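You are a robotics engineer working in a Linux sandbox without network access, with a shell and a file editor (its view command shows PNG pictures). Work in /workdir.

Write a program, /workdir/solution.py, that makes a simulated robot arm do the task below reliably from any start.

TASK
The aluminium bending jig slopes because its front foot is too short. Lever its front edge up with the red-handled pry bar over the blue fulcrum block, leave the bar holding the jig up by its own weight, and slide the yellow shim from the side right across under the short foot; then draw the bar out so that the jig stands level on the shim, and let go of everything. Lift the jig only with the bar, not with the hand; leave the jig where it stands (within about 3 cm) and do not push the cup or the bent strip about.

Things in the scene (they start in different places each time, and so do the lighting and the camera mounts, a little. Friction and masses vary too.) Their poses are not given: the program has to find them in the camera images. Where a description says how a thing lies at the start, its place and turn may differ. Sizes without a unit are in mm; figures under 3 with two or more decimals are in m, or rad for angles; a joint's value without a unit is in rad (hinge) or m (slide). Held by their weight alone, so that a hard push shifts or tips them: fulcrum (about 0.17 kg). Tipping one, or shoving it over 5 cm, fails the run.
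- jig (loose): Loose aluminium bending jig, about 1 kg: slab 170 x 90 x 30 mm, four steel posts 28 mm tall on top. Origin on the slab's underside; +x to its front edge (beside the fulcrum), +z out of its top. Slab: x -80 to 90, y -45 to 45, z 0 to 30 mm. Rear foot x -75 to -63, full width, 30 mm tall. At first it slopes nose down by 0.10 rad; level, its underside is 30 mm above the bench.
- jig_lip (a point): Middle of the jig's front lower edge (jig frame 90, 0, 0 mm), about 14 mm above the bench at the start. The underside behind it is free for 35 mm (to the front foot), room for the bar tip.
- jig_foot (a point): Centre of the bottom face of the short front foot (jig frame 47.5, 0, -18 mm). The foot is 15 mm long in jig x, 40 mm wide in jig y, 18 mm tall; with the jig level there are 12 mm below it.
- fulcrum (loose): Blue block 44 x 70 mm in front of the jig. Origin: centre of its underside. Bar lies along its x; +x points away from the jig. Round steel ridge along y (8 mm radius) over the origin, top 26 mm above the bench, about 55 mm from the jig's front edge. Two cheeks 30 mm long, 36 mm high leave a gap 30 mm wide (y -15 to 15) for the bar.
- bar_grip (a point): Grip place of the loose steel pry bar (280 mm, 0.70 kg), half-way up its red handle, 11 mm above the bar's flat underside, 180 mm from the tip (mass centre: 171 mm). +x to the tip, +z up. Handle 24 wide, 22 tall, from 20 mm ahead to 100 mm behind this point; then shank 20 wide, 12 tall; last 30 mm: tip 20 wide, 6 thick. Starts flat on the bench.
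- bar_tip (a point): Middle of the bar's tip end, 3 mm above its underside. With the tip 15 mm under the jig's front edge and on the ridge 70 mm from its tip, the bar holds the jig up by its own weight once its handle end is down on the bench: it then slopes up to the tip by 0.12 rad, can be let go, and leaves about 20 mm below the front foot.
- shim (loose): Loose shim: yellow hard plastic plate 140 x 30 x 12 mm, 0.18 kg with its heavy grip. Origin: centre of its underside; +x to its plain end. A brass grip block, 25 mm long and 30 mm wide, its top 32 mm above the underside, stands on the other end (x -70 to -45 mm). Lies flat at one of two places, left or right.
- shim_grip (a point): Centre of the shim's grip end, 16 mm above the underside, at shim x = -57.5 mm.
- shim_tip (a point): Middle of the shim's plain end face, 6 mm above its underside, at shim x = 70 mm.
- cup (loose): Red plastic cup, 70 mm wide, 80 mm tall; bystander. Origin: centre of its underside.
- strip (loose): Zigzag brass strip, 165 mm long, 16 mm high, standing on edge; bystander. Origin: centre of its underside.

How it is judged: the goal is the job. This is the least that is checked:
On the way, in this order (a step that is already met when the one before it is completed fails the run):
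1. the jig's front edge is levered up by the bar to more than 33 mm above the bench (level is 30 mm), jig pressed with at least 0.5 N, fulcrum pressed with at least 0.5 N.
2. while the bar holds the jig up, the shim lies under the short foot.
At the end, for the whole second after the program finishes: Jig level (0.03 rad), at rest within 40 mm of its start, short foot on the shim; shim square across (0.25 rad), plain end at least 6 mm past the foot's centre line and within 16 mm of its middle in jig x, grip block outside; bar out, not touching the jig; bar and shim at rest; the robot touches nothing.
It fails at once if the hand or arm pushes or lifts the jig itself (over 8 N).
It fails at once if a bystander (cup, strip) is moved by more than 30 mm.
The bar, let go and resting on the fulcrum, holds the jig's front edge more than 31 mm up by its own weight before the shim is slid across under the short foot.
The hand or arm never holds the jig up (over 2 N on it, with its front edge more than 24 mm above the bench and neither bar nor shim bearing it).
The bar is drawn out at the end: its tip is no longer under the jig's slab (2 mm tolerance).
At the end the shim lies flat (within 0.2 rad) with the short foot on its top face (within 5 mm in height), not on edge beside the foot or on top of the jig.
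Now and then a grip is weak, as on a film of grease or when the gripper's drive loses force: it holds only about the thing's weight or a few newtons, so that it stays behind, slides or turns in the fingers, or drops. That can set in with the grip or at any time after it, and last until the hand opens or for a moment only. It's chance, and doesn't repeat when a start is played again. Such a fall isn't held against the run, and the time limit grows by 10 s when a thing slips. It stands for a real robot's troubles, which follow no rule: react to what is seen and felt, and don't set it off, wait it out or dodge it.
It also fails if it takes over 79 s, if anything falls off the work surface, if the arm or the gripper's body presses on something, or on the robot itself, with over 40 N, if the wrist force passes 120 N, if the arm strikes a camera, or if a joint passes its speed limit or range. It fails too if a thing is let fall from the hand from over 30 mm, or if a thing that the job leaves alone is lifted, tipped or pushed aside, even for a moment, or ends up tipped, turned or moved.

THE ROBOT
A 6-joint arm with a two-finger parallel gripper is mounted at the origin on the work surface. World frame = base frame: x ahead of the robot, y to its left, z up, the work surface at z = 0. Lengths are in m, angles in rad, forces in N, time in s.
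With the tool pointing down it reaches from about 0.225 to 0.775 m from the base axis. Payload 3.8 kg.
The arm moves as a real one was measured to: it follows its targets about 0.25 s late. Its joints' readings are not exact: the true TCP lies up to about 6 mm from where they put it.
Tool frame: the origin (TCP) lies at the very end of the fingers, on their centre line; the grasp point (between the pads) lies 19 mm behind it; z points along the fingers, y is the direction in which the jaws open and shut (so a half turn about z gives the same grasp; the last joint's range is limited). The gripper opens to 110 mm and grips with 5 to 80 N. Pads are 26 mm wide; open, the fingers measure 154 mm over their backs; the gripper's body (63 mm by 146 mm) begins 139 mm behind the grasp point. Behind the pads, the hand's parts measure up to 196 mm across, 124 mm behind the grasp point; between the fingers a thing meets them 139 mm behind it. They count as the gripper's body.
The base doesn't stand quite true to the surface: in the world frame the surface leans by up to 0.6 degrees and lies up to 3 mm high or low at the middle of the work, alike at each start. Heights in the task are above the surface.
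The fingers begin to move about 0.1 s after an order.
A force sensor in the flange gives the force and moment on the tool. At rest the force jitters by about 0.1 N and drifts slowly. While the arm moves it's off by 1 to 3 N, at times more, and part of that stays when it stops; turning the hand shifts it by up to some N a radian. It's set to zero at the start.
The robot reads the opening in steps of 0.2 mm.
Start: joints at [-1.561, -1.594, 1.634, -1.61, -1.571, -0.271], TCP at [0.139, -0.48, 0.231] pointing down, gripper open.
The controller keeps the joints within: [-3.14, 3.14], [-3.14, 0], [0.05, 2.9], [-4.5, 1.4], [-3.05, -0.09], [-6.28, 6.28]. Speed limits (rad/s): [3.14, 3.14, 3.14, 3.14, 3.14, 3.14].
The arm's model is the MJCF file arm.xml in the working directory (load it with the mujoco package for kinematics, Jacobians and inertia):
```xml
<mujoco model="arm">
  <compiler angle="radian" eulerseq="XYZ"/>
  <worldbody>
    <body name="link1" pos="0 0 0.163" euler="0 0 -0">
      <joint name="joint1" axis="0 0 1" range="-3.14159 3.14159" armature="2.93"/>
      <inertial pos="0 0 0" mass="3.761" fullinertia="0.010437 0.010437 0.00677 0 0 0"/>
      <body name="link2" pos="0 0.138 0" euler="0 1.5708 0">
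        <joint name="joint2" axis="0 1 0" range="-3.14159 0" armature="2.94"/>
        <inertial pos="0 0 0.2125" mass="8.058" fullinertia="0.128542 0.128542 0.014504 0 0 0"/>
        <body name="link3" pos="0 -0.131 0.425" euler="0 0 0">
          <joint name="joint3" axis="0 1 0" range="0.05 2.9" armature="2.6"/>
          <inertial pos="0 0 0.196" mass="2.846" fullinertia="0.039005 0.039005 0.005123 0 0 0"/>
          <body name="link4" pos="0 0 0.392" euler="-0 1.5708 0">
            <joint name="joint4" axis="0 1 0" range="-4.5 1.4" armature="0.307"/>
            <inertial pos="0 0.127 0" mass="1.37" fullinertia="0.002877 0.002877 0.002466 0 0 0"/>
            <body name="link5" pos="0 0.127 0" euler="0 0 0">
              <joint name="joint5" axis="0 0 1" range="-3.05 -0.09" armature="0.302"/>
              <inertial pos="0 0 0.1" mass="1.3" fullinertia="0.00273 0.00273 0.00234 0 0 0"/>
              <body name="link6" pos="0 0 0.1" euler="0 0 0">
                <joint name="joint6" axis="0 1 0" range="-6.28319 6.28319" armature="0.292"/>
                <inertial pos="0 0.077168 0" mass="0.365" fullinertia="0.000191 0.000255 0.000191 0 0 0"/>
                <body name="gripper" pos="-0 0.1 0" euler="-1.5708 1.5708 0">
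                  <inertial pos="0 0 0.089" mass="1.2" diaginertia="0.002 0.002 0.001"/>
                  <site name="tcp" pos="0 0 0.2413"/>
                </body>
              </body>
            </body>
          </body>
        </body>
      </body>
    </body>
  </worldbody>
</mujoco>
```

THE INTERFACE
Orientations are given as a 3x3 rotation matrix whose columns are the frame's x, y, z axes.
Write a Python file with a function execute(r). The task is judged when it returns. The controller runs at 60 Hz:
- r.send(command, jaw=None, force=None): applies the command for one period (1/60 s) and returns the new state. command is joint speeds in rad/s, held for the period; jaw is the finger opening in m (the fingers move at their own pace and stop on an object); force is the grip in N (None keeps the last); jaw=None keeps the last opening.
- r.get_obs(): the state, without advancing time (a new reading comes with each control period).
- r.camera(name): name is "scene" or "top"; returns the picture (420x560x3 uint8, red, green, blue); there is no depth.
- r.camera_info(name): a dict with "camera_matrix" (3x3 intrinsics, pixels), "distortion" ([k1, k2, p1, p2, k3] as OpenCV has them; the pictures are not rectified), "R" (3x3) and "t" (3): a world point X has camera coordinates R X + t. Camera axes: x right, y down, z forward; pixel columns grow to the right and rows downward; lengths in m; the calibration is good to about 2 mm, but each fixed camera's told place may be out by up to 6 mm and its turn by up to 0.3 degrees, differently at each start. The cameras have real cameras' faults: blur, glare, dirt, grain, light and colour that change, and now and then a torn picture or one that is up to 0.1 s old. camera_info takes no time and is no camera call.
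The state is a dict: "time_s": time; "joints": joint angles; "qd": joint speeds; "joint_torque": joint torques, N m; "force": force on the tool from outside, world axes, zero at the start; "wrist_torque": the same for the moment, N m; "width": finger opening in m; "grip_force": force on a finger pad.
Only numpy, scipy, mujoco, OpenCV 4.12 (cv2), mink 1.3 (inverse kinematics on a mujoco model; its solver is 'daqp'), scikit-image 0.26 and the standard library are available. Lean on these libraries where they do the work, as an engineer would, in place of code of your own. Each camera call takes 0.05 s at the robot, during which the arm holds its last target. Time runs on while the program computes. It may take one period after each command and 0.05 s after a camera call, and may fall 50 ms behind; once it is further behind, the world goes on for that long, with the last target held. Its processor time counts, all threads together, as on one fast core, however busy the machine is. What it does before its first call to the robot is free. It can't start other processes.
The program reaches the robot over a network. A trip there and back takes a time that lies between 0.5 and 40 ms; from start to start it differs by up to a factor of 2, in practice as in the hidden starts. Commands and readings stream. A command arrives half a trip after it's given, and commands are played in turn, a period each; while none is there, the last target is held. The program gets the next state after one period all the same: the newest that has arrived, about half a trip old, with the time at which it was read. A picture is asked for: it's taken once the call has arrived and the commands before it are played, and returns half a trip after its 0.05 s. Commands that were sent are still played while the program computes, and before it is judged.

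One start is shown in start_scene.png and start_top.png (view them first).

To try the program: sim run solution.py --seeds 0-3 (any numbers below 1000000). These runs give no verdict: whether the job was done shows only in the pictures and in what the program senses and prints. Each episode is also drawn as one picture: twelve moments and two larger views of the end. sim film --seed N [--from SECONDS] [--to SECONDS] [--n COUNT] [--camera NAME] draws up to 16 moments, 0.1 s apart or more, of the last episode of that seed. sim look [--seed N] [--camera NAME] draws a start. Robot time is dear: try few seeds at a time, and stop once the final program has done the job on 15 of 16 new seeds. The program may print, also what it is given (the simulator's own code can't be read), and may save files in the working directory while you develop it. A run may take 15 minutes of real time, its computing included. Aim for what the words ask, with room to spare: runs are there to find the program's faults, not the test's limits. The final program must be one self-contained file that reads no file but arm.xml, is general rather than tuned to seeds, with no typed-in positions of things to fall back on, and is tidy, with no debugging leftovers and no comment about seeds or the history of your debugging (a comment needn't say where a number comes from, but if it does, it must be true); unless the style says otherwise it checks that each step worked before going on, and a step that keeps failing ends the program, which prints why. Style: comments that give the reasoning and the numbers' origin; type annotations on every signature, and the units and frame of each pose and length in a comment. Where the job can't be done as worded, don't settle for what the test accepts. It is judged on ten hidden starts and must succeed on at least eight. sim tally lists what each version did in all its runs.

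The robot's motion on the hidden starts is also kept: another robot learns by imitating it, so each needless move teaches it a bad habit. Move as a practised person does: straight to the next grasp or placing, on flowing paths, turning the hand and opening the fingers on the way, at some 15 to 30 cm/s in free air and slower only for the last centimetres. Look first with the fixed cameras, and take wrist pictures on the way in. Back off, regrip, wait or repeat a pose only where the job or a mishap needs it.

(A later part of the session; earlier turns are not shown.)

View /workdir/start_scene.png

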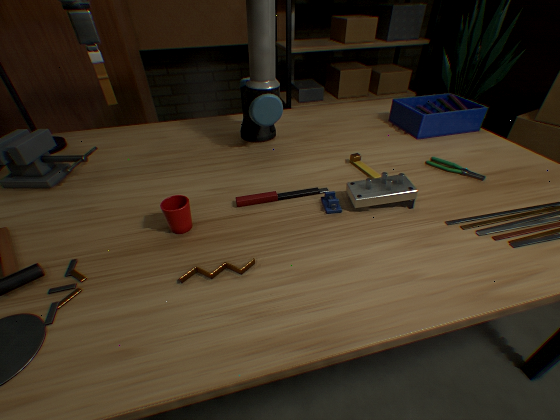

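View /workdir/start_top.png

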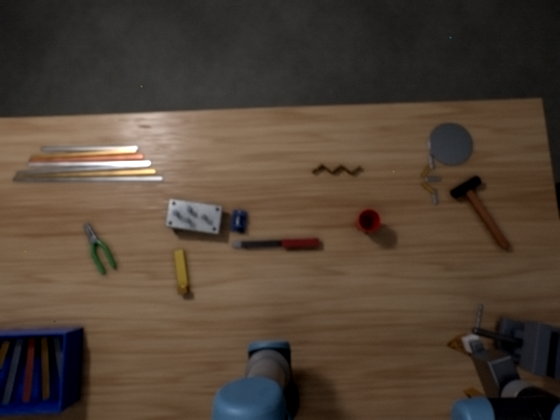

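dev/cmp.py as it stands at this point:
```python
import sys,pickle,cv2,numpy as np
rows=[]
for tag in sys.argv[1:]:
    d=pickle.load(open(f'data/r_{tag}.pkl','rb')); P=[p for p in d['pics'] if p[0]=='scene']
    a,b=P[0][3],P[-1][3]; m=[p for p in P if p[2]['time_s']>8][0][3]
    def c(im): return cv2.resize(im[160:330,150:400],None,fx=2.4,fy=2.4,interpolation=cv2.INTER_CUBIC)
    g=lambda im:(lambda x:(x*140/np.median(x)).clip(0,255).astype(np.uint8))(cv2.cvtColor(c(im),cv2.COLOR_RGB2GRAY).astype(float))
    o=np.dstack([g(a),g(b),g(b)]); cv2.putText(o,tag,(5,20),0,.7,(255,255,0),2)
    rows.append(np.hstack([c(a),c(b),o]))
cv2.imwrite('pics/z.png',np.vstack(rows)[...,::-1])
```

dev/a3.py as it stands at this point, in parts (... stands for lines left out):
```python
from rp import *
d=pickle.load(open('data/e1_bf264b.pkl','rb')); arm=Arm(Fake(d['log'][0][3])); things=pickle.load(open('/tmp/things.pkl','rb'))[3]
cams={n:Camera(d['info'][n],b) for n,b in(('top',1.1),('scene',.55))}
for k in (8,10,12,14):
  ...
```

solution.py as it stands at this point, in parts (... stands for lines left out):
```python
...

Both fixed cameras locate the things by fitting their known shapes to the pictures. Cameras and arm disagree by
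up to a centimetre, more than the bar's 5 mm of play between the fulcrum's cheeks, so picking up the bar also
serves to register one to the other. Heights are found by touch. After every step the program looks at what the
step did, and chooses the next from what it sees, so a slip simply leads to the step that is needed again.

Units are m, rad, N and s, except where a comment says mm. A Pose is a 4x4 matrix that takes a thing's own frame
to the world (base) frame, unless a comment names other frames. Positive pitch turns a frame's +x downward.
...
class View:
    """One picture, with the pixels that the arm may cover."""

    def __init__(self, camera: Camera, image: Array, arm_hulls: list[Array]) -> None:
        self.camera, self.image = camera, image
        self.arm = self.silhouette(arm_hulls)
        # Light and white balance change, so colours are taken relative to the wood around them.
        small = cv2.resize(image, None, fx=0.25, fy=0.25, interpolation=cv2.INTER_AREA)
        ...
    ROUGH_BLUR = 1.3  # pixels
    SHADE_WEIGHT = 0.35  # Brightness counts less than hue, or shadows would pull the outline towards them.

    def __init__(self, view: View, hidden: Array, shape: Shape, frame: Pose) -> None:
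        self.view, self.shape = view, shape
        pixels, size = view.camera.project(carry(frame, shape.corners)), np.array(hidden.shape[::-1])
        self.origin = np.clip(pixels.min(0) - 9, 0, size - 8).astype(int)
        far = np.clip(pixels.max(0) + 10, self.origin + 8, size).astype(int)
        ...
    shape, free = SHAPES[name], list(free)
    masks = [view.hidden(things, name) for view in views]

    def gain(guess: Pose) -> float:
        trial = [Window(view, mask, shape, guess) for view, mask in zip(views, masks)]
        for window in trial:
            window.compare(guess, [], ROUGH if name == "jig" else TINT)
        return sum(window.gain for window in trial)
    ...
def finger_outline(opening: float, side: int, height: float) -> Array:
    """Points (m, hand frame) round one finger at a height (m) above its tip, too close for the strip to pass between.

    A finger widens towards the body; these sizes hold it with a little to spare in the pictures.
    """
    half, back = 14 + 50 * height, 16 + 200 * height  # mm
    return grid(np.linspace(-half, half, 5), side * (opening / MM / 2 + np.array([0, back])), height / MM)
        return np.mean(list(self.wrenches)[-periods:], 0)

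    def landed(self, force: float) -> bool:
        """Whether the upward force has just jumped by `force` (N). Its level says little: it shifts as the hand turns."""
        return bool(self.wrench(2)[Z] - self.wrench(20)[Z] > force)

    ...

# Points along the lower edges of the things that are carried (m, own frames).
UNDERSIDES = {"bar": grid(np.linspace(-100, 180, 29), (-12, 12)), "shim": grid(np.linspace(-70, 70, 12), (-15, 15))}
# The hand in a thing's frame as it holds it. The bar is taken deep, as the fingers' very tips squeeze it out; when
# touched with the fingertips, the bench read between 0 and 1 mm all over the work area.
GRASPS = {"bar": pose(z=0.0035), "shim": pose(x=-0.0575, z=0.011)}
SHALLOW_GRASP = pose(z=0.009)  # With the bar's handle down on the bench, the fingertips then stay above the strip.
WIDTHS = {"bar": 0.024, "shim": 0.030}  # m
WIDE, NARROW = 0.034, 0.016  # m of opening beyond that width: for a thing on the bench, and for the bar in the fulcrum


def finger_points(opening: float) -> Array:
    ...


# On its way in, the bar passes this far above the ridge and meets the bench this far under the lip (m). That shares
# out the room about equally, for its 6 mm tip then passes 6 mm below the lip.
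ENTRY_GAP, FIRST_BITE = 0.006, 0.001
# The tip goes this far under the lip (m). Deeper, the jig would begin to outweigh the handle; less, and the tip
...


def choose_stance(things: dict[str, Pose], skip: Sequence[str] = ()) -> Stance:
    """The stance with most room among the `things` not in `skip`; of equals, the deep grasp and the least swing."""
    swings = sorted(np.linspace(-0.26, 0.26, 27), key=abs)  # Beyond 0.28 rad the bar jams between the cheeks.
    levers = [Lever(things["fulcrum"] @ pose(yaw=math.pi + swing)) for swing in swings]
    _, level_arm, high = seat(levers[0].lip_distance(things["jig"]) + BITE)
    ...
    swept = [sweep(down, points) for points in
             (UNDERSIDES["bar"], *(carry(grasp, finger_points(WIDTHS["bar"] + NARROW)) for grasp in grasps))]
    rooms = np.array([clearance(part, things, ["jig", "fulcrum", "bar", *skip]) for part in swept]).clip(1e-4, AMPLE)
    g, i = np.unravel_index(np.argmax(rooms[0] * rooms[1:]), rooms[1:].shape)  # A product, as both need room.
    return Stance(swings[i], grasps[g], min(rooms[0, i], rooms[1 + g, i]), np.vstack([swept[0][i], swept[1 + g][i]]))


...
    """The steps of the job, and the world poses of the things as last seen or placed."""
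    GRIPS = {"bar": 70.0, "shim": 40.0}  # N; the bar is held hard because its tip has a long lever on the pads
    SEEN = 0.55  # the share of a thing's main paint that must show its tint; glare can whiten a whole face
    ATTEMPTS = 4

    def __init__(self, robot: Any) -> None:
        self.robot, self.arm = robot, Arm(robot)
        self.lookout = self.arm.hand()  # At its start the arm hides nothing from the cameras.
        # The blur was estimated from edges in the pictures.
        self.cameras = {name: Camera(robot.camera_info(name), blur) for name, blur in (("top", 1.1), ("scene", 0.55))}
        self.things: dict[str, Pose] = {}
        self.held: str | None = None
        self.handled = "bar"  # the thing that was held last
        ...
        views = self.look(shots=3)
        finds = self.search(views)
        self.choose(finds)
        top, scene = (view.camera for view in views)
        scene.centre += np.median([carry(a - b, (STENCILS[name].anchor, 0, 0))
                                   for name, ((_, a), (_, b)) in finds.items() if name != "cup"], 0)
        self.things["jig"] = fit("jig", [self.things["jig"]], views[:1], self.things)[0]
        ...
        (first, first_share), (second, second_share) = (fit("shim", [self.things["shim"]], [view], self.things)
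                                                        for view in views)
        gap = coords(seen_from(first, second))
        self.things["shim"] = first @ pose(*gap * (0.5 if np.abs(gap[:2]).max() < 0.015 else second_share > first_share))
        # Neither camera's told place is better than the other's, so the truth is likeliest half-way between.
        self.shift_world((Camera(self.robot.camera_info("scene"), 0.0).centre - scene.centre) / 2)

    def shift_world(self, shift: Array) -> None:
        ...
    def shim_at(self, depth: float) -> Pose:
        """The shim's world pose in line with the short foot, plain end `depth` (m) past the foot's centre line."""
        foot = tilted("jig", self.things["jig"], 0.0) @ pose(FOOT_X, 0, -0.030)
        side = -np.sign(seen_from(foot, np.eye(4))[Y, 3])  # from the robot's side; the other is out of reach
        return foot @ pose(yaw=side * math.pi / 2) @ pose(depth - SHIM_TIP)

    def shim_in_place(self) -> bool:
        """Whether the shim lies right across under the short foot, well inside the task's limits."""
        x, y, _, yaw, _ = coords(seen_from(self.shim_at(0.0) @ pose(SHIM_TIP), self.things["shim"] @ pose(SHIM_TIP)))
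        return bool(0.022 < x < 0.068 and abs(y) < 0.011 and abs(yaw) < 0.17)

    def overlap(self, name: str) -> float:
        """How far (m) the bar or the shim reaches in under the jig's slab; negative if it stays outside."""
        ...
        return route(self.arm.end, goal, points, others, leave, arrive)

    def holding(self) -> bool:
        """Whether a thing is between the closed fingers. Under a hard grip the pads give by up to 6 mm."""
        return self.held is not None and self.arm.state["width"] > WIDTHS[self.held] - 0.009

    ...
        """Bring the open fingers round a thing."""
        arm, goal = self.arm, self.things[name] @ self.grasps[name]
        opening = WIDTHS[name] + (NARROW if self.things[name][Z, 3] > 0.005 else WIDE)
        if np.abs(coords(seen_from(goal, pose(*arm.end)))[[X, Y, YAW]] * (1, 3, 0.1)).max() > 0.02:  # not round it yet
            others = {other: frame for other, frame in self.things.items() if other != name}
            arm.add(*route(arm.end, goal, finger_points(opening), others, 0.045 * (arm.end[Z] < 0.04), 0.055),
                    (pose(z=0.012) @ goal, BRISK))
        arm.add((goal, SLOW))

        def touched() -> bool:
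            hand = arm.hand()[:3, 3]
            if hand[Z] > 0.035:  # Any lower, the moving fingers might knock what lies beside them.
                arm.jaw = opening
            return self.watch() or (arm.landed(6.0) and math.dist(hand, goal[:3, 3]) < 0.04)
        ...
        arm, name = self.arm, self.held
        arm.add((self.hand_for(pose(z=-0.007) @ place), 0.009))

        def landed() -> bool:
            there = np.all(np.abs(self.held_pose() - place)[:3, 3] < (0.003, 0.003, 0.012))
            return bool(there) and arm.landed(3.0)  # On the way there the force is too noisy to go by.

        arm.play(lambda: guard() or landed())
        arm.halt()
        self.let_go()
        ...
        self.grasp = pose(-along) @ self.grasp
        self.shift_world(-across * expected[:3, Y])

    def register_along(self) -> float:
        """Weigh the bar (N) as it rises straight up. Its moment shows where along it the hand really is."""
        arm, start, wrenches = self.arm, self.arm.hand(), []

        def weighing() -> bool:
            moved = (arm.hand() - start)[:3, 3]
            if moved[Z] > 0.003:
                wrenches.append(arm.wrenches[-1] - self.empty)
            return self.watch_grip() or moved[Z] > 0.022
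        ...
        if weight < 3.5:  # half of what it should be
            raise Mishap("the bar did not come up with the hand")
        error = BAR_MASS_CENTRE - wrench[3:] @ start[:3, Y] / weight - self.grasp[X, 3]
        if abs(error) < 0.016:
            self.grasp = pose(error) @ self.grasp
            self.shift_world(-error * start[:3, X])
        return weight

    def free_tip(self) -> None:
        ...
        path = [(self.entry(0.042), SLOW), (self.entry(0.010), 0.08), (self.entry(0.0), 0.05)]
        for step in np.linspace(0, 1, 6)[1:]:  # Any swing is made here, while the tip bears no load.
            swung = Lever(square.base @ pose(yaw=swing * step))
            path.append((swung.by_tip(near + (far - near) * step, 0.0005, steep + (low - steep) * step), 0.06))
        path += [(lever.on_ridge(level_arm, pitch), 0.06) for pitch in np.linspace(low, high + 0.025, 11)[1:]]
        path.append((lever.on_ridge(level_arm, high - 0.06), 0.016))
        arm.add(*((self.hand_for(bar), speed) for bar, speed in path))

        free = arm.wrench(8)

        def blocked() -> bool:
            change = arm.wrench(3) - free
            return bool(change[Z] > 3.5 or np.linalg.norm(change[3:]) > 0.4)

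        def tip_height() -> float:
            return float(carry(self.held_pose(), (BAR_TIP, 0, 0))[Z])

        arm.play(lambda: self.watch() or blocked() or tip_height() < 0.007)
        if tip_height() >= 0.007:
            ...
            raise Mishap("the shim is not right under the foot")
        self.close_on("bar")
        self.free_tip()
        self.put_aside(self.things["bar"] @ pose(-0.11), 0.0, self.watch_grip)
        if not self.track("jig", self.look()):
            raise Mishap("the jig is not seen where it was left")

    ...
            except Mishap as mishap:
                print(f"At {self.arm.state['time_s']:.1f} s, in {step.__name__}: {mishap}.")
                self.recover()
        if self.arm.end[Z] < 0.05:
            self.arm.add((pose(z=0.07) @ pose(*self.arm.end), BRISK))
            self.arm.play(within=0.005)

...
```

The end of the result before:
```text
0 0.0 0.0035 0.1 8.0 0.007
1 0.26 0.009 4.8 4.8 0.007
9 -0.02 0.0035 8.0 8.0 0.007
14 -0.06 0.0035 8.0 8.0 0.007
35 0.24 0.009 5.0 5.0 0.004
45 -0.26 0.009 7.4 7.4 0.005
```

```bash
cd /workdir && python - <<'E'
s=open('solution.py').read()
def rep(a,b,n=1):
    global s
    assert s.count(a)==n,(s.count(a),a)
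    s=s.replace(a,b)
rep('''    g, i = np.unravel_index(np.argmax(rooms[0] * rooms[1:]), rooms[1:].shape)  # A product, as both need room.
''','''    merit = rooms[0] * rooms[1:] * (1 - 2 * np.abs(swings))  # Both need room, and a swing uses up the cheeks' play.
    g, i = np.unravel_index(merit.argmax(), merit.shape)
''')
rep('''"""The stance with most room among the `things` not in `skip`; of equals, the deep grasp and the least swing."""''','''"""The best stance among the `things` (world poses) that are not in `skip`; of equals, the deep grasp."""''')
rep('''swings = sorted(np.linspace(-0.26, 0.26, 27), key=abs)  #''','''swings = np.linspace(-0.26, 0.26, 27)  #''')
open('solution.py','w').write(s)
E
python - <<'E'
import sys;sys.path.insert(0,'/workdir')
import os;os.chdir('/workdir')
import pickle,time
from solution import *
A=pickle.load(open('/tmp/things.pkl','rb'))
for s,T in enumerate(A):
    t=time.time();a=choose_stance(T);t=time.time()-t;b=choose_stance(T,['shim'])
    if abs(a.swing)>1e-6 or a.room<AMPLE or a.grasp[2,3]>.005: print(s,round(a.swing,2),a.grasp[2,3],round(a.room*1e3,1),round(b.room*1e3,1),round(t,3))
E
sim run dev/run.py --seeds 1 | grep -v "printed\|register_along\|check_grasp"; sim run dev/run.py --seeds 45 | grep -v "printed\|register_along\|check_grasp"
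```

```text
0 0.0 0.0035 0.1 8.0 0.005
1 0.26 0.009 4.5 4.5 0.004
9 -0.02 0.0035 8.0 8.0 0.004
14 -0.04 0.009 8.0 8.0 0.004
35 0.24 0.009 5.7 5.7 0.004
45 -0.12 0.009 4.9 4.9 0.004
seed 1: ran (29.77 s, 0.92 s of it while the program computed)
  peaks (forces smoothed over 0.04 s; joint_speed as a share of its limit): {'wrist_N': 9.16, 'joint_speed': 0.54}
      3.9-  4.2 close_on (0.02112, '[-0.   0.   9.3  0.   0.1]')
        fit bar 2 d [ 0.5  1.   0.   0.  -0. ] pitch -0.000 share 0.98 cpu 0.06
        fit bar 1 d [ 2.6 -0.3  1.  -0.  10.5] pitch 0.542 share 0.93 cpu 0.08
      6.7- 11.5 pry high -0.129 end [ 743.1 -159.    14.4 1936.  -117.9] w 0.0211
     11.5- 11.8 let_go [ 743.1 -159.    14.4 1936.  -117.9]
        fit jig 2 d [ -1.9   0.6   5.9   5.8 -88. ] pitch -0.088 share 1.00 cpu 0.12
        fit bar 2 d [  0.4   3.1  -0.  -11.3  -0. ] pitch -0.129 share 1.00 cpu 0.14
     15.6- 15.8 close_on (0.02808, '[-57.5   0.   11.2   0.   -0.1]')
     18.9- 19.3 let_go [660.   32.1   1.2 104.6  -0.4]
        fit shim 2 d [ 1.3  0.   0.  -0.  -0. ] pitch -0.000 share 1.00 cpu 0.05
     22.0- 22.4 close_on (0.02136, '[0.  0.  9.1 0.  0. ]')
     26.9- 27.2 let_go [ 661.7 -260.4   -0.4 1936.1   -0.8]
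        fit jig 2 d [ -0.7  -0.    0.8  -4.  -11.4] pitch -0.011 share 1.00 cpu 0.22
    Done: the jig stands on the shim, pitched by -0.011 rad.
    saved r_9c64a5
seed 1 drawn, picture: /workdir/pics/film_76_1.png
1 run
seed 45: ran (26.89 s, 0.88 s of it while the program computed)
  peaks (forces smoothed over 0.04 s; joint_speed as a share of its limit): {'wrist_N': 12.59, 'joint_speed': 0.54}
      3.8-  4.1 close_on (0.02112, '[-0.   0.   9.2  0.   0.1]')
        fit bar 2 d [ 0.3  1.   0.  -0.  -0. ] pitch -0.000 share 0.97 cpu 0.05
        fit bar 1 d [ 1.3 -0.1  1.2 -0.   4.3] pitch 0.547 share 0.92 cpu 0.06
      6.3- 10.8 pry high -0.127 end [ 679.8 -114.    14.3 1505.9 -117.8] w 0.0211
     10.8- 11.1 let_go [ 679.8 -114.    14.3 1505.9 -117.8]
        fit jig 2 d [ -3.    0.1   5.8  12.9 -85.3] pitch -0.085 share 1.00 cpu 0.10
        fit bar 2 d [ 0.6 -0.1 -0.1  5.1 -0. ] pitch -0.127 share 0.97 cpu 0.06
     14.3- 14.6 close_on (0.02784, '[-57.5   0.   11.2   0.   -0.1]')
     17.3- 17.6 let_go [647.9  87.7   1.1  81.6  -0.4]
        fit shim 2 d [ 0.9  1.9  0.   0.  -0. ] pitch -0.000 share 1.00 cpu 0.07
     20.1- 20.4 close_on (0.02136, '[-0.   0.   9.1  0.   0. ]')
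     24.1- 24.5 let_go [ 652.5 -242.3    2.  1506.    -0.3]
        fit jig 2 d [ -0.7   0.5   0.7   2.4 -10.2] pitch -0.010 share 1.00 cpu 0.08
    Done: the jig stands on the shim, pitched by -0.010 rad.
    saved r_3be463
seed 45 drawn, picture: /workdir/pics/film_77_45.png
1 run
```

```bash
cd /workdir && python dev/cmp.py 9c64a5 3be463
```

View /workdir/pics/z.png

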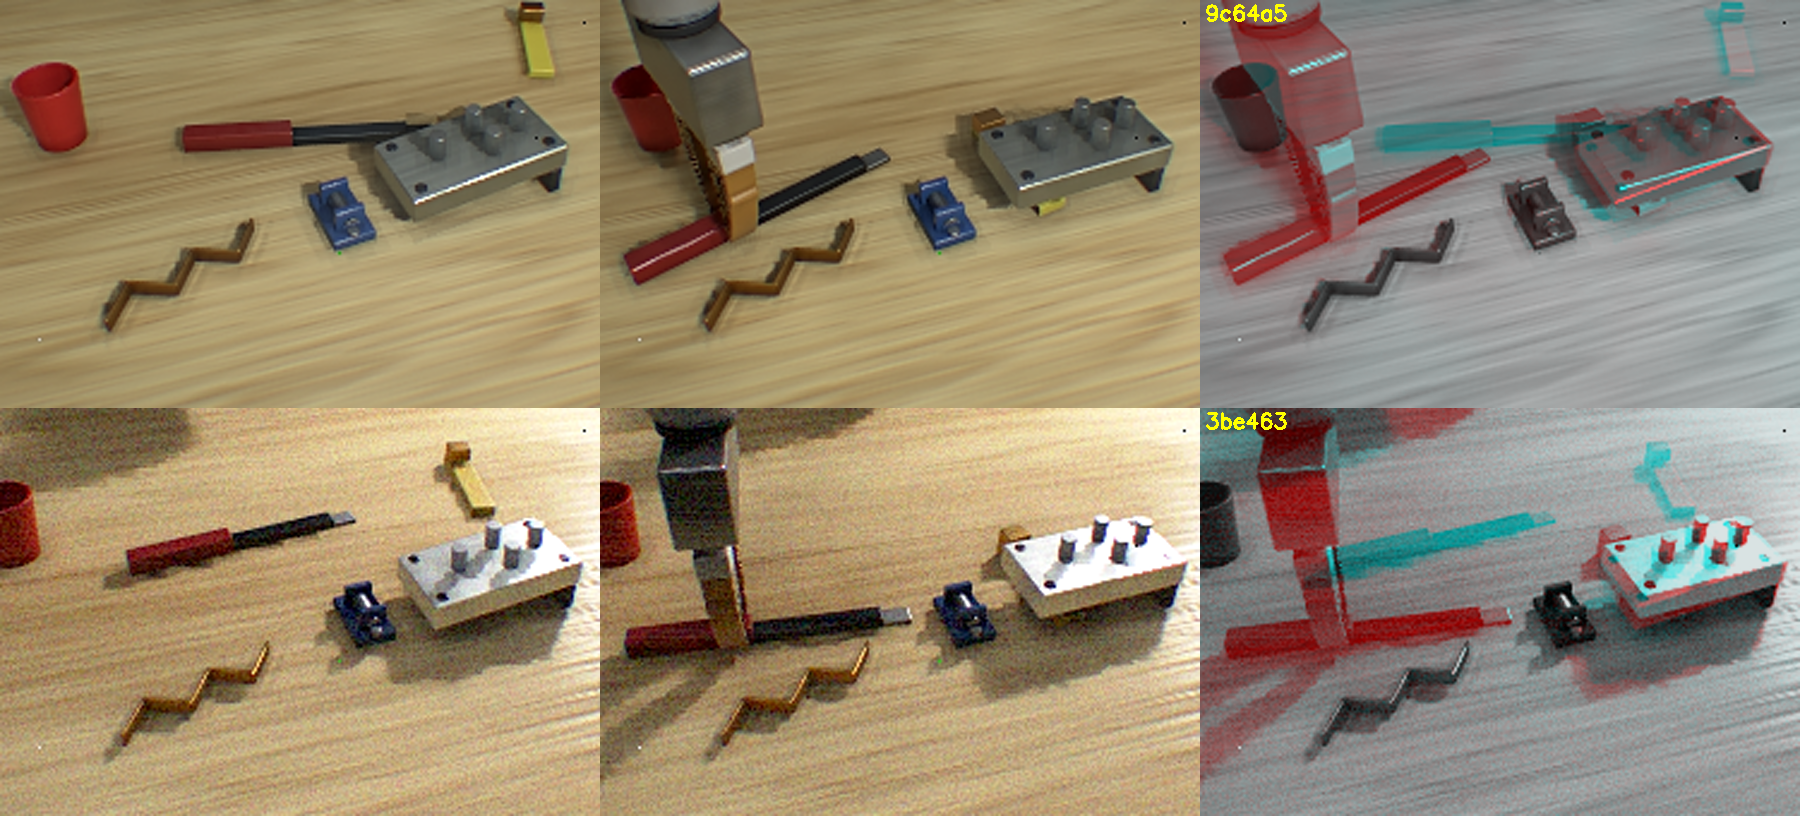

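```bash
cd /workdir && python - <<'E'
s=open('solution.py').read()
def rep(a,b,n=1):
    global s
    assert s.count(a)==n,(s.count(a),a)
    s=s.replace(a,b)
rep('''serves to register one to the other. Heights are found by touch. After every step the program looks at what the
step did, and chooses the next from what it sees, so a slip simply leads to the step that is needed again.
''','''serves to register one to the other. Things are set down by touch. The program looks at what each step did, and
chooses the next from what it sees, so a slip simply leads to the step that is needed again.
''')
rep('''    A finger widens towards the body; these sizes hold it with a little to spare in the pictures.
''','''    The task makes a finger 26 mm wide and 22 mm thick; the pictures show that it tapers towards its tip.
''')
rep('''# The hand in a thing's frame as it holds it. The bar is taken deep, as the fingers' very tips squeeze it out; when
# touched with the fingertips, the bench read between 0 and 1 mm all over the work area.
''','''# The hand in a thing's frame as it holds it. The bar is taken deep, so that much of the pads lies on it. There is
# room for that: touched with the fingertips, the bench read between 0 and 1 mm at every place tried.
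''')
rep('''WIDE, NARROW = 0.034, 0.016  # m of opening beyond that width: for a thing on the bench, and for the bar in the fulcrum
''','''# How much wider than a thing the jaws open (m): to take it from the bench, where the cameras may be a centimetre
# out, and to let it go or take it again from where the hand left it.
WIDE, NARROW = 0.034, 0.016
''')
rep('''its 6 mm tip then passes 6 mm below the lip.''','''its 6 mm tip then passes about 6 mm below the lip.''')
rep('''        # The blur was estimated from edges in the pictures.
        self.cameras = {name: Camera(robot.camera_info(name), blur) for name, blur in (("top", 1.1), ("scene", 0.55))}
''','''        self.cameras = {name: Camera(robot.camera_info(name), blur) for name, blur in self.BLURS.items()}
''')
rep('''    ATTEMPTS = 4
''','''    BLURS = {"top": 1.1, "scene": 0.55}  # pixels, judged from the cameras' pictures
    ATTEMPTS = 4  # at any one step; more would hardly fit into the time limit
''')
rep('''        top, scene = (view.camera for view in views)
''','''        scene = self.cameras["scene"]
        told = scene.centre.copy()  # m, world
''')
rep('''        self.things["shim"] = first @ pose(*gap * (0.5 if np.abs(gap[:2]).max() < 0.015 else second_share > first_share))
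''','''        agreed = np.abs(gap[:2]).max() < 0.015  # If not, one of them is misled, and the clearer view wins.
        self.things["shim"] = first @ pose(*gap * (0.5 if agreed else second_share > first_share))
''')
rep('''(Camera(self.robot.camera_info("scene"), 0.0).centre - scene.centre) / 2''','''(told - scene.centre) / 2''')
rep('''    def register_along(self) -> float:
        """Weigh the bar (N) as it rises straight up. Its moment shows where along it the hand really is."""
''','''    def register_along(self) -> None:
        """Weigh the bar as it rises straight up. Its moment shows where along it the hand really is."""
''')
rep('''            self.shift_world(-error * start[:3, X])
        return weight
''','''            self.shift_world(-error * start[:3, X])
''')
rep('''        if abs(error) < 0.016:
''','''        if abs(error) < 0.016:  # m; cameras and arm cannot be out by more, so a larger one is a bad reading.
''')
rep('''        """Whether the upward force has just jumped by `force` (N). Its level says little: it shifts as the hand turns."""''',
'''        """Whether the upward force has just jumped by `force` (N). Its level says little: turning shifts it."""''')
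rep('''            path.append((swung.by_tip(near + (far - near) * step, 0.0005, steep + (low - steep) * step), 0.06))
''','''            path.append((swung.by_tip(near + (far - near) * step, 0.0005, steep + (low - steep) * step), 0.06))
        # The handle goes down to 5 mm short of the bench, and from there slowly until it is felt to land.
''')
rep('''        def blocked() -> bool:
            change''','''        def blocked() -> bool:
            """Whether the bar bears on something, by more than the sensor wanders while the hand does not turn."""
            change''')
rep('''        def tip_height() -> float:
''','''        def tip_height() -> float:
            """The tip's height (m) above the bench. Below 7 mm it is past the cheeks and lower than the lip."""
''')
rep('''        def touched() -> bool:
''','''        def touched() -> bool:
            """Set the jaws on the way, and tell whether the fingers have come down on something."""
''')
rep('''        def landed() -> bool:
            there = np.all(np.abs(self.held_pose() - place)[:3, 3] < (0.003, 0.003, 0.012))
            return bool(there) and arm.landed(3.0)  # On the way there the force is too noisy to go by.
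''','''        def landed() -> bool:
            """Whether the thing has met the bench at its place. On the way there the force is too noisy to go by."""
            there = np.all(np.abs(self.held_pose() - place)[:3, 3] < (0.003, 0.003, 0.012))
            return bool(there) and arm.landed(3.0)
''')
rep('''        def weighing() -> bool:
''','''        def weighing() -> bool:
            """Note the load once the bar is off the bench, until the hand is about to turn (22 mm up)."""
''')
rep('''    def gain(guess: Pose) -> float:
''','''    def gain(guess: Pose) -> float:
        """How well the thing at a world pose explains the pictures."""
''')
rep('''    def __init__(self, view: View, hidden: Array, shape: Shape, frame: Pose) -> None:
''','''    def __init__(self, view: View, hidden: Array, shape: Shape, frame: Pose) -> None:
        """Cut out the shape at the world pose `frame`, with a margin; `hidden` pixels are left out of account."""
''')
rep('''    def __init__(self, camera: Camera, image: Array, arm_hulls: list[Array]) -> None:
''','''    def __init__(self, camera: Camera, image: Array, arm_hulls: list[Array]) -> None:
        """`arm_hulls` are sets of world points (m), as Arm.hulls() gives them."""
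''')
rep('''  # from the robot's side; the other is out of reach''','''  # in from the robot's side, the easier to reach''')
rep('''        return bool(0.022 < x < 0.068 and abs(y) < 0.011 and abs(yaw) < 0.17)
''','''        # Its plain end must be out past the foot's far side (20 mm), and its grip block clear of the slab (70 mm).
        return bool(0.022 < x < 0.068 and abs(y) < 0.011 and abs(yaw) < 0.17)
''')
rep('''        """Whether a thing is between the closed fingers. Under a hard grip the pads give by up to 6 mm."""''',
'''        """Whether a thing is between the closed fingers. Under a hard grip the pads give by several millimetres."""''')
rep('''        if np.abs(coords(seen_from(goal, pose(*arm.end)))[[X, Y, YAW]] * (1, 3, 0.1)).max() > 0.02:  # not round it yet
''','''        # After a slip the fingers may still be round it, and can then go straight there.
        if np.any(np.abs(coords(seen_from(goal, pose(*arm.end)))[[X, Y, YAW]]) > (0.02, 0.0065, 0.2)):
''')
rep('''        self.put_aside(self.things["bar"] @ pose(-0.11), 0.0, self.watch_grip)
''','''        # 110 mm back, the tip lies 20 mm short of the fulcrum.
        self.put_aside(self.things["bar"] @ pose(-0.11), 0.0, self.watch_grip)
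''')
rep('''        if self.arm.end[Z] < 0.05:
''','''        if self.arm.end[Z] < 0.05:  # The fingers are still round the bar.
''')
open('solution.py','w').write(s)
E
awk 'length>120{print FILENAME": "FNR": "length}' solution.py; python -m pyflakes solution.py 2>&1 | head; python - <<'E'
import ast,re
src=open('/workdir/solution.py').read(); t=ast.parse(src)
for n in ast.walk(t):
    if isinstance(n,ast.FunctionDef):
        if n.returns is None or any(a.annotation is None for a in n.args.args+([n.args.vararg] if n.args.vararg else []) if a.arg!='self'): print('unannotated',n.name)
        if len(re.findall(r'\b'+n.name+r'\b',src))<2: print('unused',n.name)
for name in set(re.findall(r'\b[A-Z][A-Z_]{2,}\b',src)):
    if len(re.findall(r'\b'+name+r'\b',src))<2: print('once',name)
E
sed -n '/^class Job/,$p' solution.py
```

```text
unused execute
once INTER_LINEAR
once INTER_NEAREST
once LUT
once TCP
once MORPH_ELLIPSE
class Job:
    """The steps of the job, and the world poses of the things as last seen or placed."""
    GRIPS = {"bar": 70.0, "shim": 40.0}  # N; the bar is held hard because its tip has a long lever on the pads
    SEEN = 0.55  # the share of a thing's main paint that must show its tint; glare can whiten a whole face
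    BLURS = {"top": 1.1, "scene": 0.55}  # pixels, judged from the cameras' pictures
    ATTEMPTS = 4  # at any one step; more would hardly fit into the time limit

    def __init__(self, robot: Any) -> None:
        self.robot, self.arm = robot, Arm(robot)
        self.lookout = self.arm.hand()  # At its start the arm hides nothing from the cameras.
        self.cameras = {name: Camera(robot.camera_info(name), blur) for name, blur in self.BLURS.items()}
        self.things: dict[str, Pose] = {}
        self.held: str | None = None
        self.handled = "bar"  # the thing that was held last
        self.unseen: set[str] = set()  # the things not seen since they were let go
        self.grasps = dict(GRASPS)  # the hand in each thing's frame, as it is to take it
        self.grasp = np.eye(4)  # the hand in the held thing's frame, as it has taken it
        self.empty = np.zeros(6)  # the wrench that the empty hand last felt (N, N m, world axes)

    # Looking.

    def look(self, names: Sequence[str] = ("top", "scene"), shots: int = 1) -> list[View]:
        """Take pictures; the median of three is free of torn ones and most of the grain."""
        pictures = [np.sort([self.robot.camera(name) for _ in range(shots)], 0)[shots // 2] for name in names]
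        self.arm.state = self.robot.get_obs()
        hulls = self.arm.hulls()
        return [View(self.cameras[name], picture, hulls) for name, picture in zip(names, pictures)]

    def search(self, views: list[View]) -> dict[str, list[tuple[float, Pose]]]:
        """Look for every thing all over the bench: each view's score and world pose for it."""
        finds: dict[str, list[tuple[float, Pose]]] = {name: [] for name in SHAPES}
        for view in views:
            found: dict[str, Pose] = {}
            for name in SHAPES:
                score, found[name] = view.find(name, found)
                finds[name].append((score, found[name]))
                if name == "jig":
                    found[name] = found[name] @ pose(z=0.022)  # the slab's height half-way along it
        return finds

    def choose(self, finds: dict[str, list[tuple[float, Pose]]]) -> None:
        """Take the top camera's finds, which suffer least from parallax, unless it sees a thing much worse."""
        for name, ((top_score, top), (scene_score, scene)) in finds.items():
            if max(top_score, scene_score) < 0.3:
                raise Mishap(f"the {name} is nowhere to be seen")
            self.things[name] = top if top_score > (0.8 if name == "strip" else 0.4) * scene_score else scene
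        jig, fulcrum = self.things["jig"], self.things["fulcrum"]
        if seen_from(jig, fulcrum)[X, 3] < 0:  # The jig looks the same both ways round; its front faces the fulcrum.
            jig = jig @ pose(2 * STENCILS["jig"].anchor, yaw=math.pi)
        self.things["jig"] = tilted("jig", jig @ pose(0.005), JIG_DOWN)  # The slope puts its top 5 mm forward.
        self.things["fulcrum"] = pose(*fulcrum[:3, 3], coords(jig)[YAW])

    def survey(self) -> None:
        """Find everything at the start, and register the cameras to each other where bar and fulcrum lie."""
        views = self.look(shots=3)
        finds = self.search(views)
        self.choose(finds)
        scene = self.cameras["scene"]
        told = scene.centre.copy()  # m, world
        scene.centre += np.median([carry(a - b, (STENCILS[name].anchor, 0, 0))
                                   for name, ((_, a), (_, b)) in finds.items() if name != "cup"], 0)
        self.things["jig"] = fit("jig", [self.things["jig"]], views[:1], self.things)[0]
        gaps = []
        for name in "fulcrum", "bar":
            pair = [fit(name, [self.things[name]], [view], self.things)[0] for view in views]
            gaps.append((pair[0] - pair[1])[:3, 3])
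            self.things[name] = pair[0]
        scene.centre += np.mean(gaps, 0)
        for name in "jig", "fulcrum", "bar", "strip":
            self.things[name] = fit(name, [self.things[name]], views, self.things)[0]
        # The shim lies far to one side, where the cameras agree less well, so each has an equal say.
        (first, first_share), (second, second_share) = (fit("shim", [self.things["shim"]], [view], self.things)
                                                        for view in views)
        gap = coords(seen_from(first, second))
        agreed = np.abs(gap[:2]).max() < 0.015  # If not, one of them is misled, and the clearer view wins.
        self.things["shim"] = first @ pose(*gap * (0.5 if agreed else second_share > first_share))
        # Neither camera's told place is better than the other's, so the truth is likeliest half-way between.
        self.shift_world((told - scene.centre) / 2)

    def shift_world(self, shift: Array) -> None:
        """Move all that the cameras have seen, and they with it, by `shift` (m, world)."""
        for camera in self.cameras.values():
            camera.centre += shift
        self.things = {name: pose(*shift) @ frame for name, frame in self.things.items()}

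    def track(self, name: str, views: list[View], also: Sequence[Pose] = ()) -> bool:
        """Update a thing that should be where it was left, or at a world pose in `also`; False if it is not there."""
        guesses, free, stages = [self.things[name], *also], FLAT, (ROUGH, SHARP)
        if name == "jig":
            guesses = [tilted(name, guess, pitch) for guess in guesses for pitch in (JIG_UP, 0.0, JIG_DOWN)]
            free = (*FLAT, PITCH)
        elif name != "fulcrum":  # A slip moves a thing mostly along its length.
            guesses = [pose(*x * guess[:2, X]) @ guess for guess in guesses for x in (-0.03, -0.015, 0.0, 0.015, 0.03)]
        if name == "shim" and self.overlap("shim") > 0.02:
            # It is in the jig's shadow, and too little of it shows to tell its yaw, which the fingers set.
            free, stages = (X, Y), (TINT,)
        frame, share = fit(name, guesses, views, self.things, free, stages)
        if share >= self.SEEN:
            self.things[name] = frame
            self.unseen.discard(name)
        return share >= self.SEEN

    def resurvey(self) -> None:
        """After a mishap, move the arm out of the cameras' way and find everything again."""
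        self.arm.add(*self.way(self.lookout, 0.04, 0.0), (self.lookout, FAST))
        self.arm.play(within=0.01)
        views, before = self.look(shots=3), dict(self.things)
        self.choose(self.search(views))
        self.things.update(cup=before["cup"], strip=before["strip"])
        for name in "jig", "fulcrum", "shim":
            if not self.track(name, views, [before[name]]):
                self.things[name] = before[name]
        self.unseen.clear()
        # A fallen bar may lie with either end up on something.
        found = self.things["bar"]
        guesses = [found @ pose(z=z, pitch=pitch) for z, pitch in ((0, 0), (0.012, -0.12), (0.025, -0.25),
                                                                   (0.025, 0.14), (0.06, 0.33))]
        bar, share = fit("bar", guesses, views, self.things, range(5))
        if share < self.SEEN:
            raise Mishap("the bar cannot be made out")
        ends = carry(bar, [(BAR_END, 0, 0), (BAR_TIP, 0, 0)])[:, Z]
        self.things["bar"] = tilted("bar", bar, 0.0) if ends.max() < 0.005 else bar

    # The state of the job.

    def jig_pitch(self) -> float:
        """The jig's pitch (rad): positive nose down."""
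        return float(coords(self.things["jig"])[PITCH])

    def shim_at(self, depth: float) -> Pose:
        """The shim's world pose in line with the short foot, plain end `depth` (m) past the foot's centre line."""
        foot = tilted("jig", self.things["jig"], 0.0) @ pose(FOOT_X, 0, -0.030)
        side = -np.sign(seen_from(foot, np.eye(4))[Y, 3])  # in from the robot's side, the easier to reach
        return foot @ pose(yaw=side * math.pi / 2) @ pose(depth - SHIM_TIP)

    def shim_in_place(self) -> bool:
        """Whether the shim lies right across under the short foot, well inside the task's limits."""
        x, y, _, yaw, _ = coords(seen_from(self.shim_at(0.0) @ pose(SHIM_TIP), self.things["shim"] @ pose(SHIM_TIP)))
        # Its plain end must be out past the foot's far side (20 mm), and its grip block clear of the slab (70 mm).
        return bool(0.022 < x < 0.068 and abs(y) < 0.011 and abs(yaw) < 0.17)

    def overlap(self, name: str) -> float:
        """How far (m) the bar or the shim reaches in under the jig's slab; negative if it stays outside."""
        x, y, z = carry(seen_from(self.things["jig"], self.things[name]), UNDERSIDES[name]).T
        inside = np.min([LIP[X] - x, x + 0.080, JIG_HALF_WIDTH - np.abs(y)], 0)
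        return float(inside[z < 0.01].max(initial=-1.0))

    def room(self, name: str, frame: Pose) -> float:
        """How far (m) the bar's or the shim's underside, at the world pose `frame`, is from all other things."""
        return float(clearance(carry(frame, UNDERSIDES[name])[None], self.things, [name])[0])

    def lies_free(self, name: str) -> bool:
        """Whether the bar or the shim lies flat on the bench. Near another thing, it might be leaning on that."""
        frame = self.things[name]
        return bool(np.abs(coords(frame)[[Z, PITCH]]).max() < 0.004) and self.room(name, frame) > 0.008

    # Handling.

    def hand_for(self, frame: Pose) -> Pose:
        """The hand's world pose that puts the held thing at the world pose `frame`."""
        return frame @ self.grasp

    def held_pose(self) -> Pose:
        """The held thing's world pose by the joints' readings."""
        return self.arm.hand() @ np.linalg.inv(self.grasp)

    def way(self, goal: Pose, leave: float, arrive: float) -> list[Leg]:
        """route() from the end of the queued path, for the hand with what it holds."""
        points = finger_points(WIDTHS[self.held] if self.held else self.arm.jaw)
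        if self.held:
            points = np.vstack([points, carry(np.linalg.inv(self.grasp), UNDERSIDES[self.held])])
        others = {name: frame for name, frame in self.things.items() if name != self.held}
        return route(self.arm.end, goal, points, others, leave, arrive)

    def holding(self) -> bool:
        """Whether a thing is between the closed fingers. Under a hard grip the pads give by several millimetres."""
        return self.held is not None and self.arm.state["width"] > WIDTHS[self.held] - 0.009

    def watch(self) -> bool:
        """The guard of every move: raises if the hand loses its thing or runs into something."""
        if self.held and not self.holding():
            raise Mishap(f"the {self.held} slipped out of the fingers")
        force = (self.arm.wrench() - self.empty)[:3]
        if np.linalg.norm(force) > 28.0:  # Weight, levering and the sensor's errors came to 17 N at most.
            self.arm.halt()
            self.arm.add((pose(*0.003 * force / np.linalg.norm(force)) @ pose(*self.arm.end), CREEP))  # Give way.
            self.arm.play()
            raise Mishap("the hand ran into something")
        return False

    def watch_grip(self) -> bool:
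        """The guard of a carry: also raises if the grip goes weak, so that the thing is put down before it falls."""
        if not self.watch() and max(self.arm.squeezes) < 0.7 * self.arm.grip:
            raise Mishap(f"the grip on the {self.held} went weak")
        return False

    def reach_for(self, name: str) -> None:
        """Bring the open fingers round a thing."""
        arm, goal = self.arm, self.things[name] @ self.grasps[name]
        opening = WIDTHS[name] + (NARROW if self.things[name][Z, 3] > 0.005 else WIDE)
        # After a slip the fingers may still be round it, and can then go straight there.
        if np.any(np.abs(coords(seen_from(goal, pose(*arm.end)))[[X, Y, YAW]]) > (0.02, 0.0065, 0.2)):
            others = {other: frame for other, frame in self.things.items() if other != name}
            arm.add(*route(arm.end, goal, finger_points(opening), others, 0.045 * (arm.end[Z] < 0.04), 0.055),
                    (pose(z=0.012) @ goal, BRISK))
        arm.add((goal, SLOW))

        def touched() -> bool:
            """Set the jaws on the way, and tell whether the fingers have come down on something."""
            hand = arm.hand()[:3, 3]
            if hand[Z] > 0.035:  # Any lower, the moving fingers might knock what lies beside them.
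                arm.jaw = opening
            return self.watch() or (arm.landed(6.0) and math.dist(hand, goal[:3, 3]) < 0.04)

        if arm.play(touched):
            arm.halt()
            if arm.end[Z] > goal[Z, 3] + 0.005:
                raise Mishap(f"the fingers came down on something beside the {name}")
            arm.add((pose(z=0.002) @ pose(*arm.end), CREEP))  # It was only the bench.
            arm.play()
        self.empty = arm.wrench(6)

    def close_on(self, name: str) -> None:
        """Grip the thing between the fingers, which centre it and turn it square to them."""
        self.arm.work_jaw(0.0, self.GRIPS[name])
        x, _, z, _, pitch = coords(seen_from(self.things[name], self.arm.hand()))
        self.held, self.handled, self.grasp = name, name, pose(x, 0, z, 0, pitch)
        if not self.holding() or self.arm.state["width"] > WIDTHS[name] + 0.003:
            raise Mishap(f"the fingers did not close properly on the {name}")

    def let_go(self) -> None:
        """Open the fingers, and note where the thing was left."""
        name, self.held = self.held, None
        self.things[name] = self.held_pose()
        self.unseen.add(name)
        self.arm.work_jaw(WIDTHS[name] + NARROW, self.GRIPS[name])
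        self.empty = self.arm.wrench(6)

    def set_down(self, place: Pose, guard: Guard) -> None:
        """Play the path that ends just above the world pose `place`, lower the held thing to the bench, let go."""
        arm, name = self.arm, self.held
        arm.add((self.hand_for(pose(z=-0.007) @ place), 0.009))

        def landed() -> bool:
            """Whether the thing has met the bench at its place. On the way there the force is too noisy to go by."""
            there = np.all(np.abs(self.held_pose() - place)[:3, 3] < (0.003, 0.003, 0.012))
            return bool(there) and arm.landed(3.0)

        arm.play(lambda: guard() or landed())
        arm.halt()
        self.let_go()
        self.things[name] = tilted(name, self.things[name], 0.0)

    def put_aside(self, wish: Pose, leave: float, guard: Guard, keep_out: Array | None = None) -> None:
        """Carry the held thing to the free place nearest the world pose `wish`, rising by `leave` (m) first."""
        place = free_place(self.held, wish, self.things, keep_out)
        self.arm.add(*self.way(self.hand_for(place), leave, 0.025), (self.hand_for(pose(z=0.004) @ place), SLOW))
        self.set_down(place, guard)

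    # The steps.

    def clear_shim(self) -> None:
        """Move the shim from where the bar's handle has to come down, as near to its slot as there is room."""
        self.reach_for("shim")
        self.close_on("shim")
        self.put_aside(self.shim_at(-0.09), 0.02, self.watch_grip, choose_stance(self.things, ["shim"]).points)

    def register_across(self) -> None:
        """The closed fingers have centred the bar, so where the cameras now see it shows their error across it."""
        expected = tilted("bar", self.held_pose(), 0.0)
        guesses = [expected @ pose(y=y) for y in (-0.008, 0.0, 0.008)]
        seen, share = fit("bar", guesses, self.look(), self.things, (X, Y))
        along, across = seen_from(expected, seen)[:2, 3]
        if share < self.SEEN or abs(across) > 0.02:
            raise Mishap("the bar is not seen between the fingers")
        self.grasp = pose(-along) @ self.grasp
        self.shift_world(-across * expected[:3, Y])

    def register_along(self) -> None:
        """Weigh the bar as it rises straight up. Its moment shows where along it the hand really is."""
        arm, start, wrenches = self.arm, self.arm.hand(), []

        def weighing() -> bool:
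            """Note the load once the bar is off the bench, until the hand is about to turn (22 mm up)."""
            moved = (arm.hand() - start)[:3, 3]
            if moved[Z] > 0.003:
                wrenches.append(arm.wrenches[-1] - self.empty)
            return self.watch_grip() or moved[Z] > 0.022

        arm.play(weighing)
        wrench = np.median(wrenches, 0)
        weight = -wrench[Z]
        if weight < 3.5:  # half of what it should be
            raise Mishap("the bar did not come up with the hand")
        error = BAR_MASS_CENTRE - wrench[3:] @ start[:3, Y] / weight - self.grasp[X, 3]
        if abs(error) < 0.016:  # m; cameras and arm cannot be out by more, so a larger one is a bad reading.
            self.grasp = pose(error) @ self.grasp
            self.shift_world(-error * start[:3, X])

    def free_tip(self) -> None:
        """If the held bar's tip is under the jig, let the jig down by raising the handle, then draw the tip out."""
        arm, bar, overlap = self.arm, self.held_pose(), self.overlap("bar")
        if overlap < -0.015:
            return
        pitch = coords(bar)[PITCH]
        lever = Lever(pose(*self.things["fulcrum"][:3, 3], coords(bar)[YAW]))
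        along, across, above = -carry(np.linalg.inv(bar), carry(lever.base, (0, 0, RIDGE_Z)))
        if abs(across) < 0.015 and abs(above - RIDGE_RADIUS) < 0.006:
            lever = Lever(lever.base @ pose(0, across, above - RIDGE_RADIUS))
            level_arm = BAR_TIP + along + RIDGE_RADIUS * pitch
            # On the shim the lip stays 30 mm up and is 6 mm clear at 0.22 rad; else the tip must go down to the bench.
            last = 0.22 if self.shim_in_place() else math.asin(0.026 / level_arm)
            for step in np.linspace(0, 1, 9)[1:]:
                bar = lever.on_ridge(level_arm, pitch + (last - pitch) * step, 0.004 * max(0.0, 2 * step - 1))
                arm.add((self.hand_for(bar), SLOW))
        arm.add((self.hand_for(bar @ pose(-overlap - 0.022, 0, 0.002)), SLOW))

    def lever_up(self) -> None:
        """Take the bar, put its tip under the jig over the fulcrum, press the handle down and leave it there."""
        arm, stance = self.arm, choose_stance(self.things)
        self.grasps["bar"] = stance.grasp
        self.reach_for("bar")
        self.close_on("bar")
        on_bench = self.lies_free("bar") and self.overlap("bar") < -0.015
        if on_bench:
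            self.register_across()
        else:
            self.free_tip()

        aim = self.hand_for(self.entry(0.052))  # The tip is then 16 mm above the cheeks.
        arm.add(*self.way(aim, 0.05, 0.0), (aim, BRISK))
        if on_bench:
            self.register_along()
        arm.play(self.watch_grip, within=0.002)
        self.check_grasp()
        high = self.pry(stance.swing)
        self.let_go()

        # The bar now lies on the ridge and the bench, unless something higher stopped its handle early.
        if coords(self.things["bar"])[PITCH] < high + 0.06:
            self.things["bar"] = tilted("bar", self.things["bar"], high)
        left, views = self.things["bar"], self.look()
        if not (self.track("jig", views) and self.track("bar", views)):
            raise Mishap("jig and bar are not seen where they were left")
        # The fingers have fixed its line better than the cameras can; only along it may it have slid.
        self.things["bar"] = left @ pose(seen_from(left, self.things["bar"])[X, 3])
        if self.jig_pitch() > JIG_UP / 2:
            raise Mishap("the bar does not hold the jig up")

    def entry(self, height: float) -> Pose:
        """The bar's world pose on its way in along its own length, with the tip at a height (m) above the bench."""
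        lever = Lever(self.things["fulcrum"] @ pose(yaw=math.pi))
        distance = lever.lip_distance(self.things["jig"]) + FIRST_BITE
        pitch = pitch_over_ridge(distance, ENTRY_GAP)
        return lever.by_tip(distance - height / math.tan(pitch), height, pitch)

    def check_grasp(self) -> None:
        """See that the bar has not slid or turned in the fingers, and take up the arm's error at this place."""
        expected = self.held_pose()
        seen, share = fit("bar", [expected], self.look(["scene"]), self.things, (Y, Z, PITCH))
        x, _, z, _, pitch = coords(seen_from(expected, seen))
        if share < self.SEEN or abs(x) > 0.009 or abs(z) > 0.0055 or abs(pitch) > 0.04:
            raise Mishap("the bar has moved in the fingers")
        # The slanting camera cannot tell lower from nearer, so what it says of the height counts only half.
        self.grasp = np.linalg.inv(pose(x, 0, z / 2, 0, pitch / 2)) @ self.grasp

    def pry(self, swing: float) -> float:
        """In one move: feed the bar through the gap to the bench, slide the tip in, and roll it over the ridge.

        The bar twists in the pads under a few N at its tip or on the ridge, which takes up the last millimetres of
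        error. It ends yawed by `swing` (rad) in the gap. Returns the pitch (rad) at which it comes to rest.
        """
        arm = self.arm
        square = Lever(self.things["fulcrum"] @ pose(yaw=math.pi))
        lever = Lever(square.base @ pose(yaw=swing))
        near, far = square.lip_distance(self.things["jig"]) + FIRST_BITE, lever.lip_distance(self.things["jig"]) + BITE
        steep, (low, level_arm, high) = pitch_over_ridge(near, ENTRY_GAP), seat(far)
        path = [(self.entry(0.042), SLOW), (self.entry(0.010), 0.08), (self.entry(0.0), 0.05)]
        for step in np.linspace(0, 1, 6)[1:]:  # Any swing is made here, while the tip bears no load.
            swung = Lever(square.base @ pose(yaw=swing * step))
            path.append((swung.by_tip(near + (far - near) * step, 0.0005, steep + (low - steep) * step), 0.06))
        # The handle goes down to 5 mm short of the bench, and from there slowly until it is felt to land.
        path += [(lever.on_ridge(level_arm, pitch), 0.06) for pitch in np.linspace(low, high + 0.025, 11)[1:]]
        path.append((lever.on_ridge(level_arm, high - 0.06), 0.016))
        arm.add(*((self.hand_for(bar), speed) for bar, speed in path))

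        free = arm.wrench(8)

        def blocked() -> bool:
            """Whether the bar bears on something, by more than the sensor wanders while the hand does not turn."""
            change = arm.wrench(3) - free
            return bool(change[Z] > 3.5 or np.linalg.norm(change[3:]) > 0.4)

        def tip_height() -> float:
            """The tip's height (m) above the bench. Below 7 mm it is past the cheeks and lower than the lip."""
            return float(carry(self.held_pose(), (BAR_TIP, 0, 0))[Z])

        arm.play(lambda: self.watch() or blocked() or tip_height() < 0.007)
        if tip_height() >= 0.007:
            arm.halt()
            arm.add((self.hand_for(self.entry(0.052)), SLOW))
            arm.play(self.watch)
            raise Mishap("the bar did not pass between the cheeks and under the lip")
        arm.play(lambda: self.watch() or coords(self.held_pose())[PITCH] < high + 0.09)
        arm.play(lambda: self.watch() or arm.landed(3.0))
        arm.halt()
        return high

    def slide_shim(self) -> None:
        """Take the shim and slide it in under the short foot until it sticks out on the far side."""
        arm = self.arm
        self.reach_for("shim")
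        self.close_on("shim")
        # It goes in half-way up the 8 mm of play under the foot, and ends 15 mm beyond the foot's far side.
        before, home = (pose(z=0.0035) @ self.shim_at(depth) for depth in (-0.075, 0.035))
        if self.overlap("shim") < -0.01:
            arm.add(*self.way(self.hand_for(before), 0.02, 0.012), (self.hand_for(before), BRISK))
        arm.add((self.hand_for(home), 0.1))
        self.set_down(self.shim_at(0.035), self.watch_grip)

    def draw_bar(self) -> None:
        """Check the shim, let the jig down on it, and lay the bar on the bench."""
        self.reach_for("bar")
        if "shim" in self.unseen and not self.track("shim", self.look()):
            raise Mishap("the shim is not seen where it was left")
        if not self.shim_in_place():
            raise Mishap("the shim is not right under the foot")
        self.close_on("bar")
        self.free_tip()
        # 110 mm back, the tip lies 20 mm short of the fulcrum.
        self.put_aside(self.things["bar"] @ pose(-0.11), 0.0, self.watch_grip)
        if not self.track("jig", self.look()):
            raise Mishap("the jig is not seen where it was left")

    def put_down(self) -> None:
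        """After a mishap, get what is in the hand onto the bench by the shortest way."""
        name, frame = self.held, self.held_pose()
        below = tilted(name, frame, 0.0)
        if self.room(name, below) > 0.003:
            self.arm.add((self.hand_for(pose(z=min(frame[Z, 3], 0.004)) @ below), SLOW))
            self.set_down(below, self.watch)
        elif frame[Z, 3] > 0.035:  # Lower than that, the bar simply sinks back onto what it lay on.
            self.things[name] = frame
            if name == "bar":
                self.free_tip()
            self.put_aside(below, 0.01, self.watch)

    def recover(self) -> None:
        """Empty the hand and find out how things now lie: from here if they are as expected, else from afar."""
        name = self.handled
        rest = self.things[name]
        self.arm.stop()
        try:
            if self.holding():
                self.put_down()
        except Mishap as mishap:
            print(f"While putting it down, {mishap}.")
            self.arm.stop()
        if self.held:
            self.let_go()
            self.things[name] = tilted(name, self.things[name], 0.0)
        self.arm.play()
        views = self.look()
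        seen = self.track("jig", views) and self.track("fulcrum", views) and self.track(name, views, [rest])
        # From here one camera may be blind, and the other alone cannot tell how a fallen thing leans.
        stayed = np.abs(coords(seen_from(rest, self.things[name]))[[X, Y, PITCH]]).max() < 0.02
        if not (seen and (stayed or self.lies_free(name))):
            self.resurvey()

    def next_step(self) -> Callable[[], None] | None:
        """The step that the things' poses call for; None once the job is done."""
        bar_under = self.overlap("bar") > -0.008
        if bar_under and self.jig_pitch() < JIG_UP / 2:
            return self.draw_bar if self.shim_in_place() else self.slide_shim
        if self.shim_in_place() and self.jig_pitch() < JIG_DOWN / 2:
            room = clearance(carry(self.things["bar"], UNDERSIDES["bar"])[None], {"jig": self.things["jig"]})[0]
            return self.draw_bar if bar_under or room < 0.008 else None
        room = choose_stance(self.things).room
        if room < AMPLE and room < choose_stance(self.things, ["shim"]).room:
            return self.clear_shim
        return self.lever_up

    def run(self) -> None:
        """Do the job; raises a Mishap if a step keeps failing."""
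        self.survey()
        attempts: Counter[str] = Counter()
        while (step := self.next_step()) is not None:
            attempts[step.__name__] += 1
            if attempts[step.__name__] > self.ATTEMPTS:
                raise Mishap(f"{step.__name__} failed {self.ATTEMPTS} times")
            try:
                step()
            except Mishap as mishap:
                print(f"At {self.arm.state['time_s']:.1f} s, in {step.__name__}: {mishap}.")
                self.recover()
        if self.arm.end[Z] < 0.05:  # The fingers are still round the bar.
            self.arm.add((pose(z=0.07) @ pose(*self.arm.end), BRISK))
            self.arm.play(within=0.005)


def execute(r: Any) -> None:
    """Do the job with the robot `r`, and print how it ended."""
    job = Job(r)
    try:
        job.run()
        print(f"Done: the jig stands on the shim, pitched by {job.jig_pitch():.3f} rad.")
    except Mishap as mishap:
        print(f"Gave up: {mishap}.")
```

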